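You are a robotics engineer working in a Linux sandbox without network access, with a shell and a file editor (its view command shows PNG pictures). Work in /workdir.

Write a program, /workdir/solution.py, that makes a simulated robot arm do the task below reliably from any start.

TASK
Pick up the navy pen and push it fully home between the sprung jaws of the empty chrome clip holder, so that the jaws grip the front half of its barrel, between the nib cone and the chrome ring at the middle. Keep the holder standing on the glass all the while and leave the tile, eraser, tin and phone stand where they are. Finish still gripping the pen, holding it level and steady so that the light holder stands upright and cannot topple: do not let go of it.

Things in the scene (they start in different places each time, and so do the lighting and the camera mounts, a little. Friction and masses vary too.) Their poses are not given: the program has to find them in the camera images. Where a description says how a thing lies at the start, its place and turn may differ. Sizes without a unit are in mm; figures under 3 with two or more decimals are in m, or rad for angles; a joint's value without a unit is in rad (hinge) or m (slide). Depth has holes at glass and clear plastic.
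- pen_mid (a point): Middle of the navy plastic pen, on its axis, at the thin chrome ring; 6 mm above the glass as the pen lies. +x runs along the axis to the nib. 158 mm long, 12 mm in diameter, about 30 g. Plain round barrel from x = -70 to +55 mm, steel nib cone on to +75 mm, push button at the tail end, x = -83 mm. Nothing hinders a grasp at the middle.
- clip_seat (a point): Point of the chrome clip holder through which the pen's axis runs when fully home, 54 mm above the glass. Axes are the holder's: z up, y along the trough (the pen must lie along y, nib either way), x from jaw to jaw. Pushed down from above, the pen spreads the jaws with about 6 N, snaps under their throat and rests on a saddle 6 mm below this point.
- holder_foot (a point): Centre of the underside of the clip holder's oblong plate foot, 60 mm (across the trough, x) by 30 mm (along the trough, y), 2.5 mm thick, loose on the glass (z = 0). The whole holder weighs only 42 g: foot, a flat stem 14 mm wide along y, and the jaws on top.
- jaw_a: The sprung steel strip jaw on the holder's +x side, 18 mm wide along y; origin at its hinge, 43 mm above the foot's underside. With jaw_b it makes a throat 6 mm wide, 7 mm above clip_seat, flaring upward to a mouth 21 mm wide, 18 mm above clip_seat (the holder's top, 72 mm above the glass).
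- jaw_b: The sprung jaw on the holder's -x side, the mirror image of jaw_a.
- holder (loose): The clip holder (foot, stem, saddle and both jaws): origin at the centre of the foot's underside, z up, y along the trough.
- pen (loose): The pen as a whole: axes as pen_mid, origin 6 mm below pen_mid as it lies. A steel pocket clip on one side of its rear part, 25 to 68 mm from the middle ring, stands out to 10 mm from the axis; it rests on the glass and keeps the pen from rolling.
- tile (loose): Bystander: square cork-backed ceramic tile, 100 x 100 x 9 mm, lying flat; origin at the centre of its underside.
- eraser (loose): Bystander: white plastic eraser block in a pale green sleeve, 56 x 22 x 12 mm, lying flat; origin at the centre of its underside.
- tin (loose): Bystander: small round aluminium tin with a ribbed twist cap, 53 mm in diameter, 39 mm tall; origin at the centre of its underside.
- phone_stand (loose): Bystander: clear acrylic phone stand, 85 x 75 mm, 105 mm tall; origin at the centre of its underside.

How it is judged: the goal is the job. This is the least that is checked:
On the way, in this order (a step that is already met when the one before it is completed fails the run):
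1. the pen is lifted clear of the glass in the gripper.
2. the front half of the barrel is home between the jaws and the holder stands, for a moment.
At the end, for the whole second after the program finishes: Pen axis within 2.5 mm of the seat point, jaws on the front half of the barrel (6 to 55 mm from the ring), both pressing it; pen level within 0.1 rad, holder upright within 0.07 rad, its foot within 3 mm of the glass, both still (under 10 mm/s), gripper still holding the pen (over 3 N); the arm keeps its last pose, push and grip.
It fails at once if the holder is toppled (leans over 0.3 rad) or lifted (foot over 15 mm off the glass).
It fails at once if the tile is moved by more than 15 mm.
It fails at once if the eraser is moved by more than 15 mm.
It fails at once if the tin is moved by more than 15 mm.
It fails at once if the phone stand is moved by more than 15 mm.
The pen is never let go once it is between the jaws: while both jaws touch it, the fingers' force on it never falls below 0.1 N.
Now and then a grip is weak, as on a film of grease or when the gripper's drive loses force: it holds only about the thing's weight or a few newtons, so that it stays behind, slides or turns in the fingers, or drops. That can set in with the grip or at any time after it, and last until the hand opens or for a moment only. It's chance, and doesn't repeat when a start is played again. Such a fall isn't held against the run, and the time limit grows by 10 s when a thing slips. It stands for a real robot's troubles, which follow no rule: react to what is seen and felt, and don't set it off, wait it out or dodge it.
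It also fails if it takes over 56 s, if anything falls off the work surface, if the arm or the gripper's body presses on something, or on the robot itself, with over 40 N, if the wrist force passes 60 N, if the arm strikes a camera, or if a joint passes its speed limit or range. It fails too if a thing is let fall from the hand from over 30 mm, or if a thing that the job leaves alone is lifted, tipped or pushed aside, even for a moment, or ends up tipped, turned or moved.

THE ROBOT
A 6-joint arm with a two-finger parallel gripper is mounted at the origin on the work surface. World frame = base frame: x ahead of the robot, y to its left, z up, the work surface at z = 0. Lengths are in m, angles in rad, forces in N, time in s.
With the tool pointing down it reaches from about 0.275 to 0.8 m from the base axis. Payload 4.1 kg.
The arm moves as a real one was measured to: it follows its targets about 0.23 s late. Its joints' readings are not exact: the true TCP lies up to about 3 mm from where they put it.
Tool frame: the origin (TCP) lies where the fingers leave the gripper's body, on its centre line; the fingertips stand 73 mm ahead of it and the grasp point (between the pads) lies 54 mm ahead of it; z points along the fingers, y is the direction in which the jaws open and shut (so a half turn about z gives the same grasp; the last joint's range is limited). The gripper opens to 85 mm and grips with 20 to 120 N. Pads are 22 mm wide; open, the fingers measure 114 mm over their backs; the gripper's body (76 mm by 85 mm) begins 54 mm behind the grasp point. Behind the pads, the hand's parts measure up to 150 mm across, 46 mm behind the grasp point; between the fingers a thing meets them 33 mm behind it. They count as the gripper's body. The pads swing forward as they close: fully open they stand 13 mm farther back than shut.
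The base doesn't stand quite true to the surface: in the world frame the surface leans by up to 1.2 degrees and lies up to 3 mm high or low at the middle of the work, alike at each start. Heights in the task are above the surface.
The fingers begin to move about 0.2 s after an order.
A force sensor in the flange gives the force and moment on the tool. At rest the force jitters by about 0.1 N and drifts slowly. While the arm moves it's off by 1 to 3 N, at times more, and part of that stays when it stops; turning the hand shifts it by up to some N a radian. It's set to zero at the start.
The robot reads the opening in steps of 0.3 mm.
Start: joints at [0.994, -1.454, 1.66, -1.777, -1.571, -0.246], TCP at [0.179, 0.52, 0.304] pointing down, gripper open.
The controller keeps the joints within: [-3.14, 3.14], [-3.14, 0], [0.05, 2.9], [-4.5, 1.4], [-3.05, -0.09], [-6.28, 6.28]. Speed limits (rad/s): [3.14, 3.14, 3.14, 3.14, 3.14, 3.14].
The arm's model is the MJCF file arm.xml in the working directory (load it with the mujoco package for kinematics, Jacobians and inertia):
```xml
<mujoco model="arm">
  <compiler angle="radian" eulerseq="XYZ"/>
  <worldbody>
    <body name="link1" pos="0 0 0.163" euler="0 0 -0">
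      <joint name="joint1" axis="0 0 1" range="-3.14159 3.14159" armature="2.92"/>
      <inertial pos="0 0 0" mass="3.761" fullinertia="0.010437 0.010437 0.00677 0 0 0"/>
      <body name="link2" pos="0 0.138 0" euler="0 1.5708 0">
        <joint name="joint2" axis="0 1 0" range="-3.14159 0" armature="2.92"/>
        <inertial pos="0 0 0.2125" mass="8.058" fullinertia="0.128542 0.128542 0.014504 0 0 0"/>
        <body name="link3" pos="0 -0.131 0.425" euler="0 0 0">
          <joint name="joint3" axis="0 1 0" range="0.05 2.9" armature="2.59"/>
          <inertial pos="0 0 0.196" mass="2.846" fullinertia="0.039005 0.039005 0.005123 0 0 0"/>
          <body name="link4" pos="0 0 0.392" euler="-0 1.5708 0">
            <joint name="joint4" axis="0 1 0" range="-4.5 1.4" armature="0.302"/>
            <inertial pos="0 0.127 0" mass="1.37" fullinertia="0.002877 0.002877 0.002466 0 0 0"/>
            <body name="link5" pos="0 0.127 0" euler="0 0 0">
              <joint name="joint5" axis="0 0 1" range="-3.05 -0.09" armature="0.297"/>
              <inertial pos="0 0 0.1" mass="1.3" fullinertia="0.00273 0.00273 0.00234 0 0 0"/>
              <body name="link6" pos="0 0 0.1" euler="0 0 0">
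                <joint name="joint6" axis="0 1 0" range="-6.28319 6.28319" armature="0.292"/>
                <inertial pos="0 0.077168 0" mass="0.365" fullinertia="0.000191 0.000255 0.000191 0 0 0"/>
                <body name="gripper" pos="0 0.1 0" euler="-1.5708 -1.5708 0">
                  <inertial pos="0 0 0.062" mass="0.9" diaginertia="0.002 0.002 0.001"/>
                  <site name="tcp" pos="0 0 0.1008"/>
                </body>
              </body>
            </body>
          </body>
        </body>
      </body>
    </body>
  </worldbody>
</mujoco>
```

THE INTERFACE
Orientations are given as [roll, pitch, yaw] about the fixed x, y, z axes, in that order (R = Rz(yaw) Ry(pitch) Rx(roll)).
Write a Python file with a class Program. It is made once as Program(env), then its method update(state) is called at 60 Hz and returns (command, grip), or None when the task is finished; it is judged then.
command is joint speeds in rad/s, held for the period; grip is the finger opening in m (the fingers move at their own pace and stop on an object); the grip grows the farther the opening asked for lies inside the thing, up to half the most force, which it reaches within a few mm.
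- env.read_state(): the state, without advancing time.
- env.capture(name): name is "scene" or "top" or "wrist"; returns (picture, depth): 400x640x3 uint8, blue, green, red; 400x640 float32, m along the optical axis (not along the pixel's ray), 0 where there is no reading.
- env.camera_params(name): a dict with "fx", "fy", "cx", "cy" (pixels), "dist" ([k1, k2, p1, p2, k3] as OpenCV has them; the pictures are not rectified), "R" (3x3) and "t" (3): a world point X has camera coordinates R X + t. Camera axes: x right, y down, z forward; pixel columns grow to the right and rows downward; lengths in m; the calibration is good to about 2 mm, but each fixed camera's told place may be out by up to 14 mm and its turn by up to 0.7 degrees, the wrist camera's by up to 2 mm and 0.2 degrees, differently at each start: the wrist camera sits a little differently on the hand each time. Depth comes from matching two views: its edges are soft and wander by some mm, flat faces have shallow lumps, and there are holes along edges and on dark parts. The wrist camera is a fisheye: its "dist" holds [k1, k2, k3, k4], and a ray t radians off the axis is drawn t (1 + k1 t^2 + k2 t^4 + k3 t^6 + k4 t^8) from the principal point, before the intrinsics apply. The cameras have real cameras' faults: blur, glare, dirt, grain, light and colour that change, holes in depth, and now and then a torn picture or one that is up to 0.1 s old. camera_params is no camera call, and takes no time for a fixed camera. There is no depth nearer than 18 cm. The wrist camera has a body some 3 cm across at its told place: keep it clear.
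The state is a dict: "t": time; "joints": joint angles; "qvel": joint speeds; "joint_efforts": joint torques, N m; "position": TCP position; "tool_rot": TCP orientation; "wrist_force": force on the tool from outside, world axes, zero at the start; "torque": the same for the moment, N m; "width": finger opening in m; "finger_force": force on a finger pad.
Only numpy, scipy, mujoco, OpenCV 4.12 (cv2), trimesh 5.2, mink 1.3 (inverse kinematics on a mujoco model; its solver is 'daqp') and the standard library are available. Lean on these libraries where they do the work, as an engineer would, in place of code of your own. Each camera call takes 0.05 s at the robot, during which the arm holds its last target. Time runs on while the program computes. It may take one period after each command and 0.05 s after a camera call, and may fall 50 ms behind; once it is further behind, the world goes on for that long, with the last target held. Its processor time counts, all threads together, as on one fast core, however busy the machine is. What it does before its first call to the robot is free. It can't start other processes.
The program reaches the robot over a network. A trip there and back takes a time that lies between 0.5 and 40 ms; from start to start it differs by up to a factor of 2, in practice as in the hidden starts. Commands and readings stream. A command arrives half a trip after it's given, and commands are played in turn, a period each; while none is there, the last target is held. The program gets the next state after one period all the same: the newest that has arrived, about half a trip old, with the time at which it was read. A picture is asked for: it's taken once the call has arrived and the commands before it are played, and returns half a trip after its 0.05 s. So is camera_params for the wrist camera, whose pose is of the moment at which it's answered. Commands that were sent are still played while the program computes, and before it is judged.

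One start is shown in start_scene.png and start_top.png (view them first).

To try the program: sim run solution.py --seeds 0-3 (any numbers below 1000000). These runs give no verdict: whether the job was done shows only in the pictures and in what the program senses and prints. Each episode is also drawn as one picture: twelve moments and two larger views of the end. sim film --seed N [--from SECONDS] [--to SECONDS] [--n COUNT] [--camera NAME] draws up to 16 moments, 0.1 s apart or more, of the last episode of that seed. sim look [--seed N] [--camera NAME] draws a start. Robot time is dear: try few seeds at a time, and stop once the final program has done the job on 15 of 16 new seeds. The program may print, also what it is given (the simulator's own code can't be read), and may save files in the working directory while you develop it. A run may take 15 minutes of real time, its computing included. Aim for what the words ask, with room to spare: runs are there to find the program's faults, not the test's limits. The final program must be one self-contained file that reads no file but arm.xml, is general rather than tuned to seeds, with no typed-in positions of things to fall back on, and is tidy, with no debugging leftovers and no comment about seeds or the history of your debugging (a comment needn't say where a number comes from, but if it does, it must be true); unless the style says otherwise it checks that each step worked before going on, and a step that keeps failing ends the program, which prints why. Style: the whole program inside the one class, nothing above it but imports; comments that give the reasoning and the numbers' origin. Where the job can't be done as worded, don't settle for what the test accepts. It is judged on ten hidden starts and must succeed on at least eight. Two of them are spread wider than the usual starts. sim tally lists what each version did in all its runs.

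View /workdir/start_scene.png

View /workdir/start_top.png

```bash
cd /workdir; ls -la; cat arm.xml; sim --help; nproc; python -V
```

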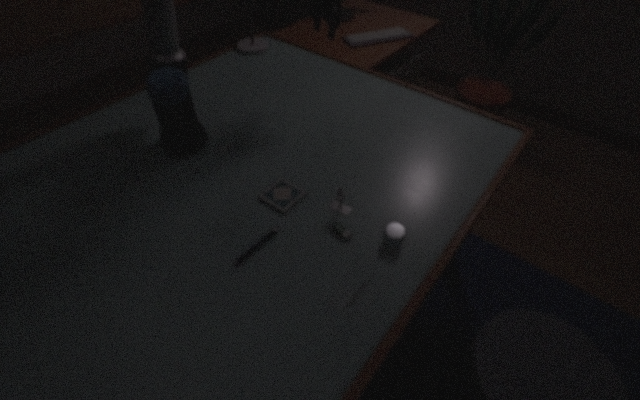

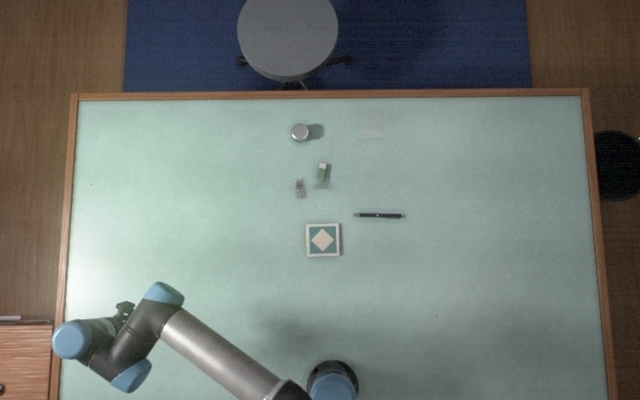

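```text
total 704
drwxr-xr-x  3 agent agent   4096 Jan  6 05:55 .
drwxr-xr-x 23 root  root    4096 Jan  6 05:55 ..
-rw-r--r--  1 agent agent   1908 Jan  1  1970 arm.xml
drwxr-xr-x  2 agent agent   4096 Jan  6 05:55 pics
-rw-r--r--  1 agent agent 402537 Jan  1  1970 start_scene.png
-rw-r--r--  1 agent agent 298331 Jan  1  1970 start_top.png
<mujoco model="arm">
  <compiler angle="radian" eulerseq="XYZ"/>
  <worldbody>
    <body name="link1" pos="0 0 0.163" euler="0 0 -0">
      <joint name="joint1" axis="0 0 1" range="-3.14159 3.14159" armature="2.92"/>
      <inertial pos="0 0 0" mass="3.761" fullinertia="0.010437 0.010437 0.00677 0 0 0"/>
      <body name="link2" pos="0 0.138 0" euler="0 1.5708 0">
        <joint name="joint2" axis="0 1 0" range="-3.14159 0" armature="2.92"/>
        <inertial pos="0 0 0.2125" mass="8.058" fullinertia="0.128542 0.128542 0.014504 0 0 0"/>
        <body name="link3" pos="0 -0.131 0.425" euler="0 0 0">
          <joint name="joint3" axis="0 1 0" range="0.05 2.9" armature="2.59"/>
          <inertial pos="0 0 0.196" mass="2.846" fullinertia="0.039005 0.039005 0.005123 0 0 0"/>
          <body name="link4" pos="0 0 0.392" euler="-0 1.5708 0">
            <joint name="joint4" axis="0 1 0" range="-4.5 1.4" armature="0.302"/>
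            <inertial pos="0 0.127 0" mass="1.37" fullinertia="0.002877 0.002877 0.002466 0 0 0"/>
            <body name="link5" pos="0 0.127 0" euler="0 0 0">
              <joint name="joint5" axis="0 0 1" range="-3.05 -0.09" armature="0.297"/>
              <inertial pos="0 0 0.1" mass="1.3" fullinertia="0.00273 0.00273 0.00234 0 0 0"/>
              <body name="link6" pos="0 0 0.1" euler="0 0 0">
                <joint name="joint6" axis="0 1 0" range="-6.28319 6.28319" armature="0.292"/>
                <inertial pos="0 0.077168 0" mass="0.365" fullinertia="0.000191 0.000255 0.000191 0 0 0"/>
                <body name="gripper" pos="0 0.1 0" euler="-1.5708 -1.5708 0">
                  <inertial pos="0 0 0.062" mass="0.9" diaginertia="0.002 0.002 0.001"/>
                  <site name="tcp" pos="0 0 0.1008"/>
                </body>
              </body>
            </body>
          </body>
        </body>
      </body>
    </body>
  </worldbody>
</mujoco>usage: sim [-h] {run,look,film,tally} ...

positional arguments:
  {run,look,film,tally}

options:
  -h, --help            show this help message and exit
4
Python 3.13.15
```

```bash
cd /workdir; for c in run look film tally; do sim $c --help; done; ls pics; for s in 0 1 2 3 4 5; do sim look --seed $s --camera top; done; python -c "import matplotlib"
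```

```text
usage: sim run [-h] [--seeds SEEDS] [--film] program

positional arguments:
  program

options:
  -h, --help     show this help message and exit
  --seeds SEEDS
  --film
usage: sim look [-h] [--seed SEED] [--camera CAMERA]

options:
  -h, --help       show this help message and exit
  --seed SEED
  --camera CAMERA
usage: sim film [-h] [--seed SEED] [--from START] [--to STOP] [--n N]
                [--camera CAMERA]

options:
  -h, --help       show this help message and exit
  --seed SEED
  --from START
  --to STOP
  --n N
  --camera CAMERA
usage: sim tally [-h] [program]

positional arguments:
  program

options:
  -h, --help  show this help message and exit
picture: /workdir/pics/look_1.png
picture: /workdir/pics/look_2.png
picture: /workdir/pics/look_3.png
picture: /workdir/pics/look_4.png
picture: /workdir/pics/look_5.png
picture: /workdir/pics/look_6.png
Traceback (most recent call last):
  File "<string>", line 1, in <module>
    import matplotlib
ModuleNotFoundError: No module named 'matplotlib'
```

```bash
cd /workdir; python -c "
import cv2,numpy as np
I=[cv2.imread(f'pics/look_{i}.png') for i in range(1,7)]
print(I[0].shape)
cv2.imwrite('m.png',np.vstack([np.hstack(I[i:i+2]) for i in (0,2,4)]))"
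```

View /workdir/m.png

```text
(400, 640, 3)
```

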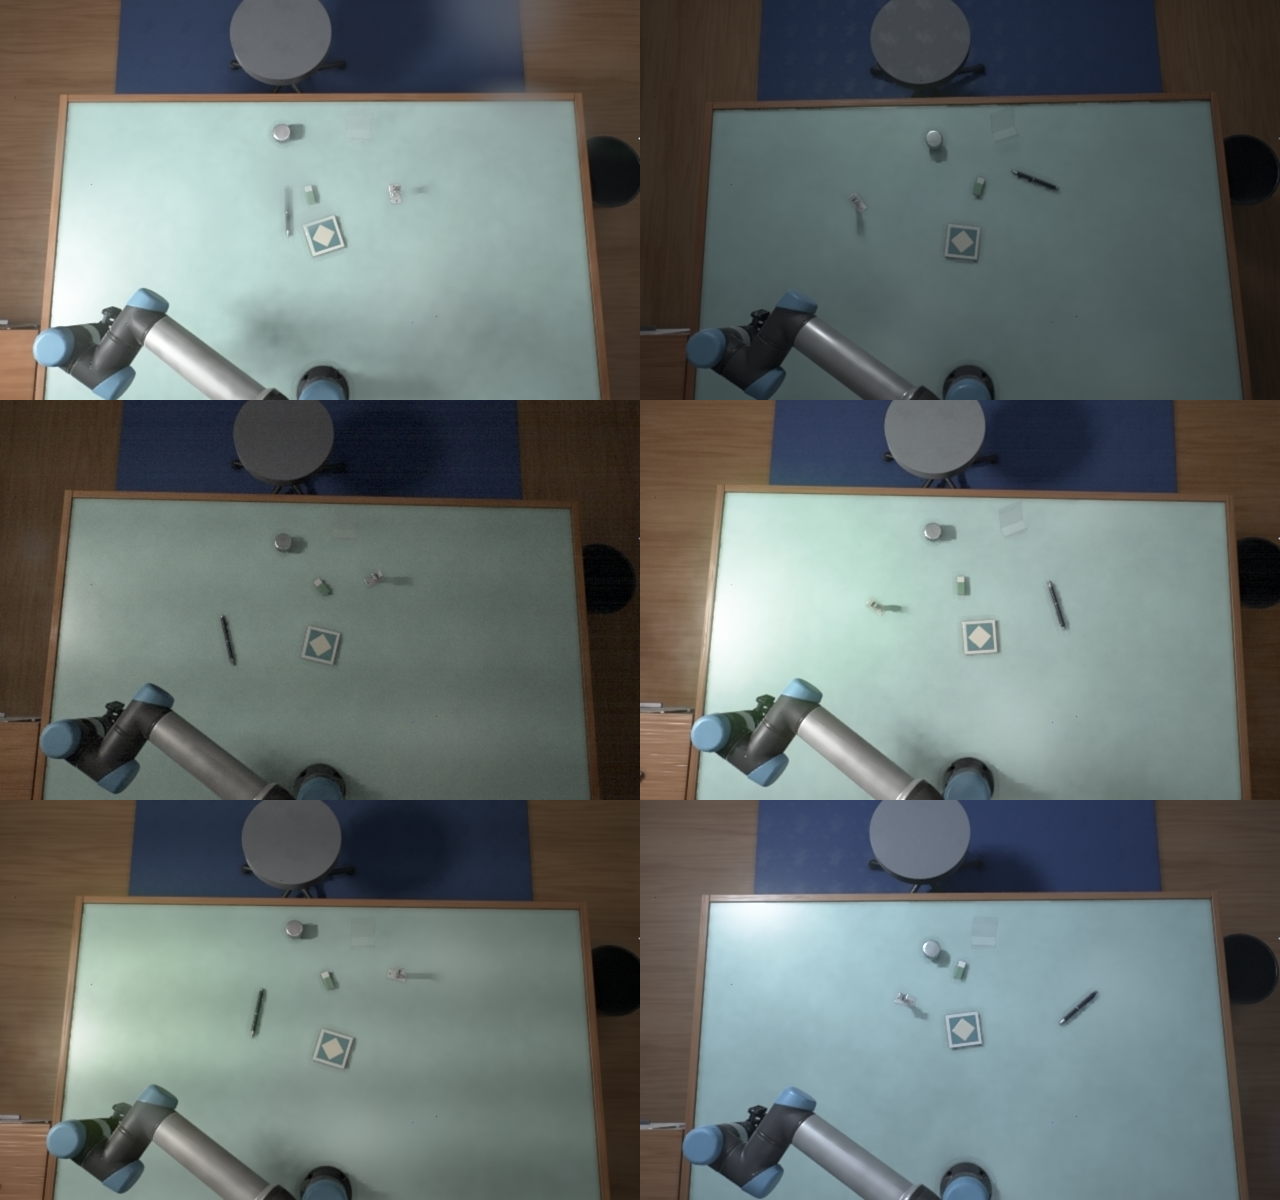

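```bash
cd /workdir; mkdir -p data; cat > probe.py <<'E'
import numpy as np, mujoco, cv2, pickle, time, os
from scipy.spatial.transform import Rotation as Rot
class Program:
    def __init__(s, env):
        s.env=env; s.m=mujoco.MjModel.from_xml_path('arm.xml'); s.d=mujoco.MjData(s.m)
        s.rec=[]; s.g=s.run(); s.grip=0.085; s.tag=int(time.time()*10)%10**7
    def fk(s,q):
        s.d.qpos[:]=q; mujoco.mj_kinematics(s.m,s.d); mujoco.mj_comPos(s.m,s.d)
        return s.d.site_xpos[0].copy(), s.d.site_xmat[0].reshape(3,3).copy()
    def ik(s,p,R,q):
        q=q.copy(); J=np.zeros((6,6))
        for _ in range(50):
            a,B=s.fk(q); e=np.r_[p-a,Rot.from_matrix(R@B.T).as_rotvec()]
            if abs(e).max()<1e-7: break
            mujoco.mj_jacSite(s.m,s.d,J[:3],J[3:],0); dq=np.linalg.solve(J,e); q+=dq*min(1,.3/abs(dq).max())
        return q
    def move(s,p,yaw,T):
        q0=s.q.copy(); q1=s.ik(np.array(p),Rot.from_euler('xyz',[np.pi,0,yaw]).as_matrix(),q0)
        n=int(T*60)
        for i in range(1,n+1):
            u=i/n; q=q0+(q1-q0)*(10*u**3-15*u**4+6*u**5); v=(q-s.q)*60; s.q=q; yield v
        for i in range(40): yield np.zeros(6)
    def snap(s,n):
        im,d=s.env.capture(n); c=s.env.camera_params(n); st=s.env.read_state()
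        s.rec.append(dict(n=n,im=im,d=d,c=c,st=st))
    def run(s):
        s.q=np.array(s.st['joints']); print(s.st)
        for n in ('top','top','scene','wrist'): s.snap(n); print(n,s.rec[-1]['c'])
        y=s.st['tool_rot'][2]
        for p in ([.5,.2,.3],[.5,0,.3],[.5,-.2,.3],[.5,-.2,.2]):
            yield from s.move(p,y,1.5); s.snap('wrist'); s.snap('wrist'); print(s.st['position'],s.q-s.st['joints'])
        s.grip=0.012
        yield from s.move([.5,-.2,.2],y,1); s.snap('wrist')
        pickle.dump(s.rec,open(f'data/p{s.tag}.pkl','wb'))
    def update(s,st):
        s.st=st
        v=next(s.g,None)
        return None if v is None else (v,s.grip)
E
time sim run probe.py --seeds 0; ls data
```

```text
seed 0: ran (13.05 s)
  peaks (forces smoothed over 0.04 s; joint_speed as a share of its limit): {'wrist_N': 1.35, 'joint_speed': 0.33}
  printed:
    {'t': 0.0, 'joints': array([ 0.993888, -1.453512,  1.660032, -1.777296, -1.5708  , -0.246144]), 'qvel': array([ 9.05284979e-04, -6.31359380e-04, -6.79633534e-04, -1.12780755e-03,
           -6.89456906e-04,  9.26839944e-05]), 'joint_efforts': array([ 1.00248433e-01, -2.85696570e+01, -2.25451973e+01, -2.54236029e+00,
           -2.69083611e-02,  2.17496005e-02]), 'position': array([0.17862205, 0.52015681, 0.30389665]), 'tool_rot': array([-3.14159126e+00,  2.06091644e-05,  1.24003200e+00]), 'wrist_force': array([0., 0., 0.]), 'torque': array([-3.82165128e-05, -5.37718544e-04,  3.25271539e-04]), 'finger_force': 0.0, 'width': 0.08543999999999999}
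    top {'fx': 537.59, 'fy': 537.59, 'cx': 319.5, 'cy': 199.5, 'dist': array([0., 0., 0., 0., 0.]), 'R': array([[-0.01296698, -0.99973199, -0.01917805],
           [-0.98455017,  0.01611484, -0.17435962],
           [ 0.17462194,  0.01662084, -0.98449526]]), 't': array([0.01470934, 0.56231613, 1.55172657])}
    top {'fx': 537.59, 'fy': 537.59, 'cx': 319.5, 'cy': 199.5, 'dist': array([0., 0., 0., 0., 0.]), 'R': array([[-0.01296698, -0.99973199, -0.01917805],
           [-0.98455017,  0.01611484, -0.17435962],
           [ 0.17462194,  0.01662084, -0.98449526]]), 't': array([0.01470934, 0.56231613, 1.55172657])}
    scene {'fx': 358.1666666666667, 'fy': 358.00000000000006, 'cx': 320.3333333333333, 'cy': 199.83333333333334, 'dist': array([-0.028 ,  0.0185,  0.    ,  0.    ,  0.    ]), 'R': array([[ 0.77357019,  0.63351019,  0.01593745],
           [ 0.47090385, -0.55782044, -0.68343684],
           [-0.42407397,  0.53619137, -0.72983565]]), 't': array([-0.43420901, -0.19937476,  1.23158038])}
    wrist {'fx': 265.145, 'fy': 265.475, 'cx': 315.96, 'cy': 198.75, 'dist': array([-1.84e-02, -1.22e-03, -1.33e-03,  4.00e-05]), 'R': array([[ 9.45647272e-01, -3.25193871e-01, -4.28587023e-04],
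           [-3.07057729e-01, -8.93340726e-01,  3.28112630e-01],
           [-1.07083091e-01, -3.10147213e-01, -9.44638512e-01]]), 't': array([0.01781677, 0.47646688, 0.56239417])}
    [0.49997791 0.20008562 0.29999495] [-1.83817987e-04 -3.60067503e-05  2.06157872e-05  1.50094743e-05
      4.13032478e-05 -2.16144836e-04]
    [5.00019913e-01 3.39415475e-05 3.00028153e-01] [-8.05358039e-05 -1.03645826e-05  6.27272386e-05  7.63085528e-06
      3.89144043e-06 -1.48862651e-04]
    [ 0.50003127 -0.19996336  0.30001785] [-8.40510767e-05 -1.18063096e-05  4.43387242e-05  3.30220489e-06
     -2.14165666e-05 -1.04377921e-04]
    [ 0.50001739 -0.20000273  0.20003828] [-1.20507564e-05  1.52372611e-05  7.46388229e-05 -5.40414646e-05
     -9.41656658e-06 -4.43776011e-05]
seed 0 drawn, picture: /workdir/pics/film_1_0.png
1 run
p2149902.pkl

real	0m19.394s
user	0m0.028s
sys	0m0.009s
```

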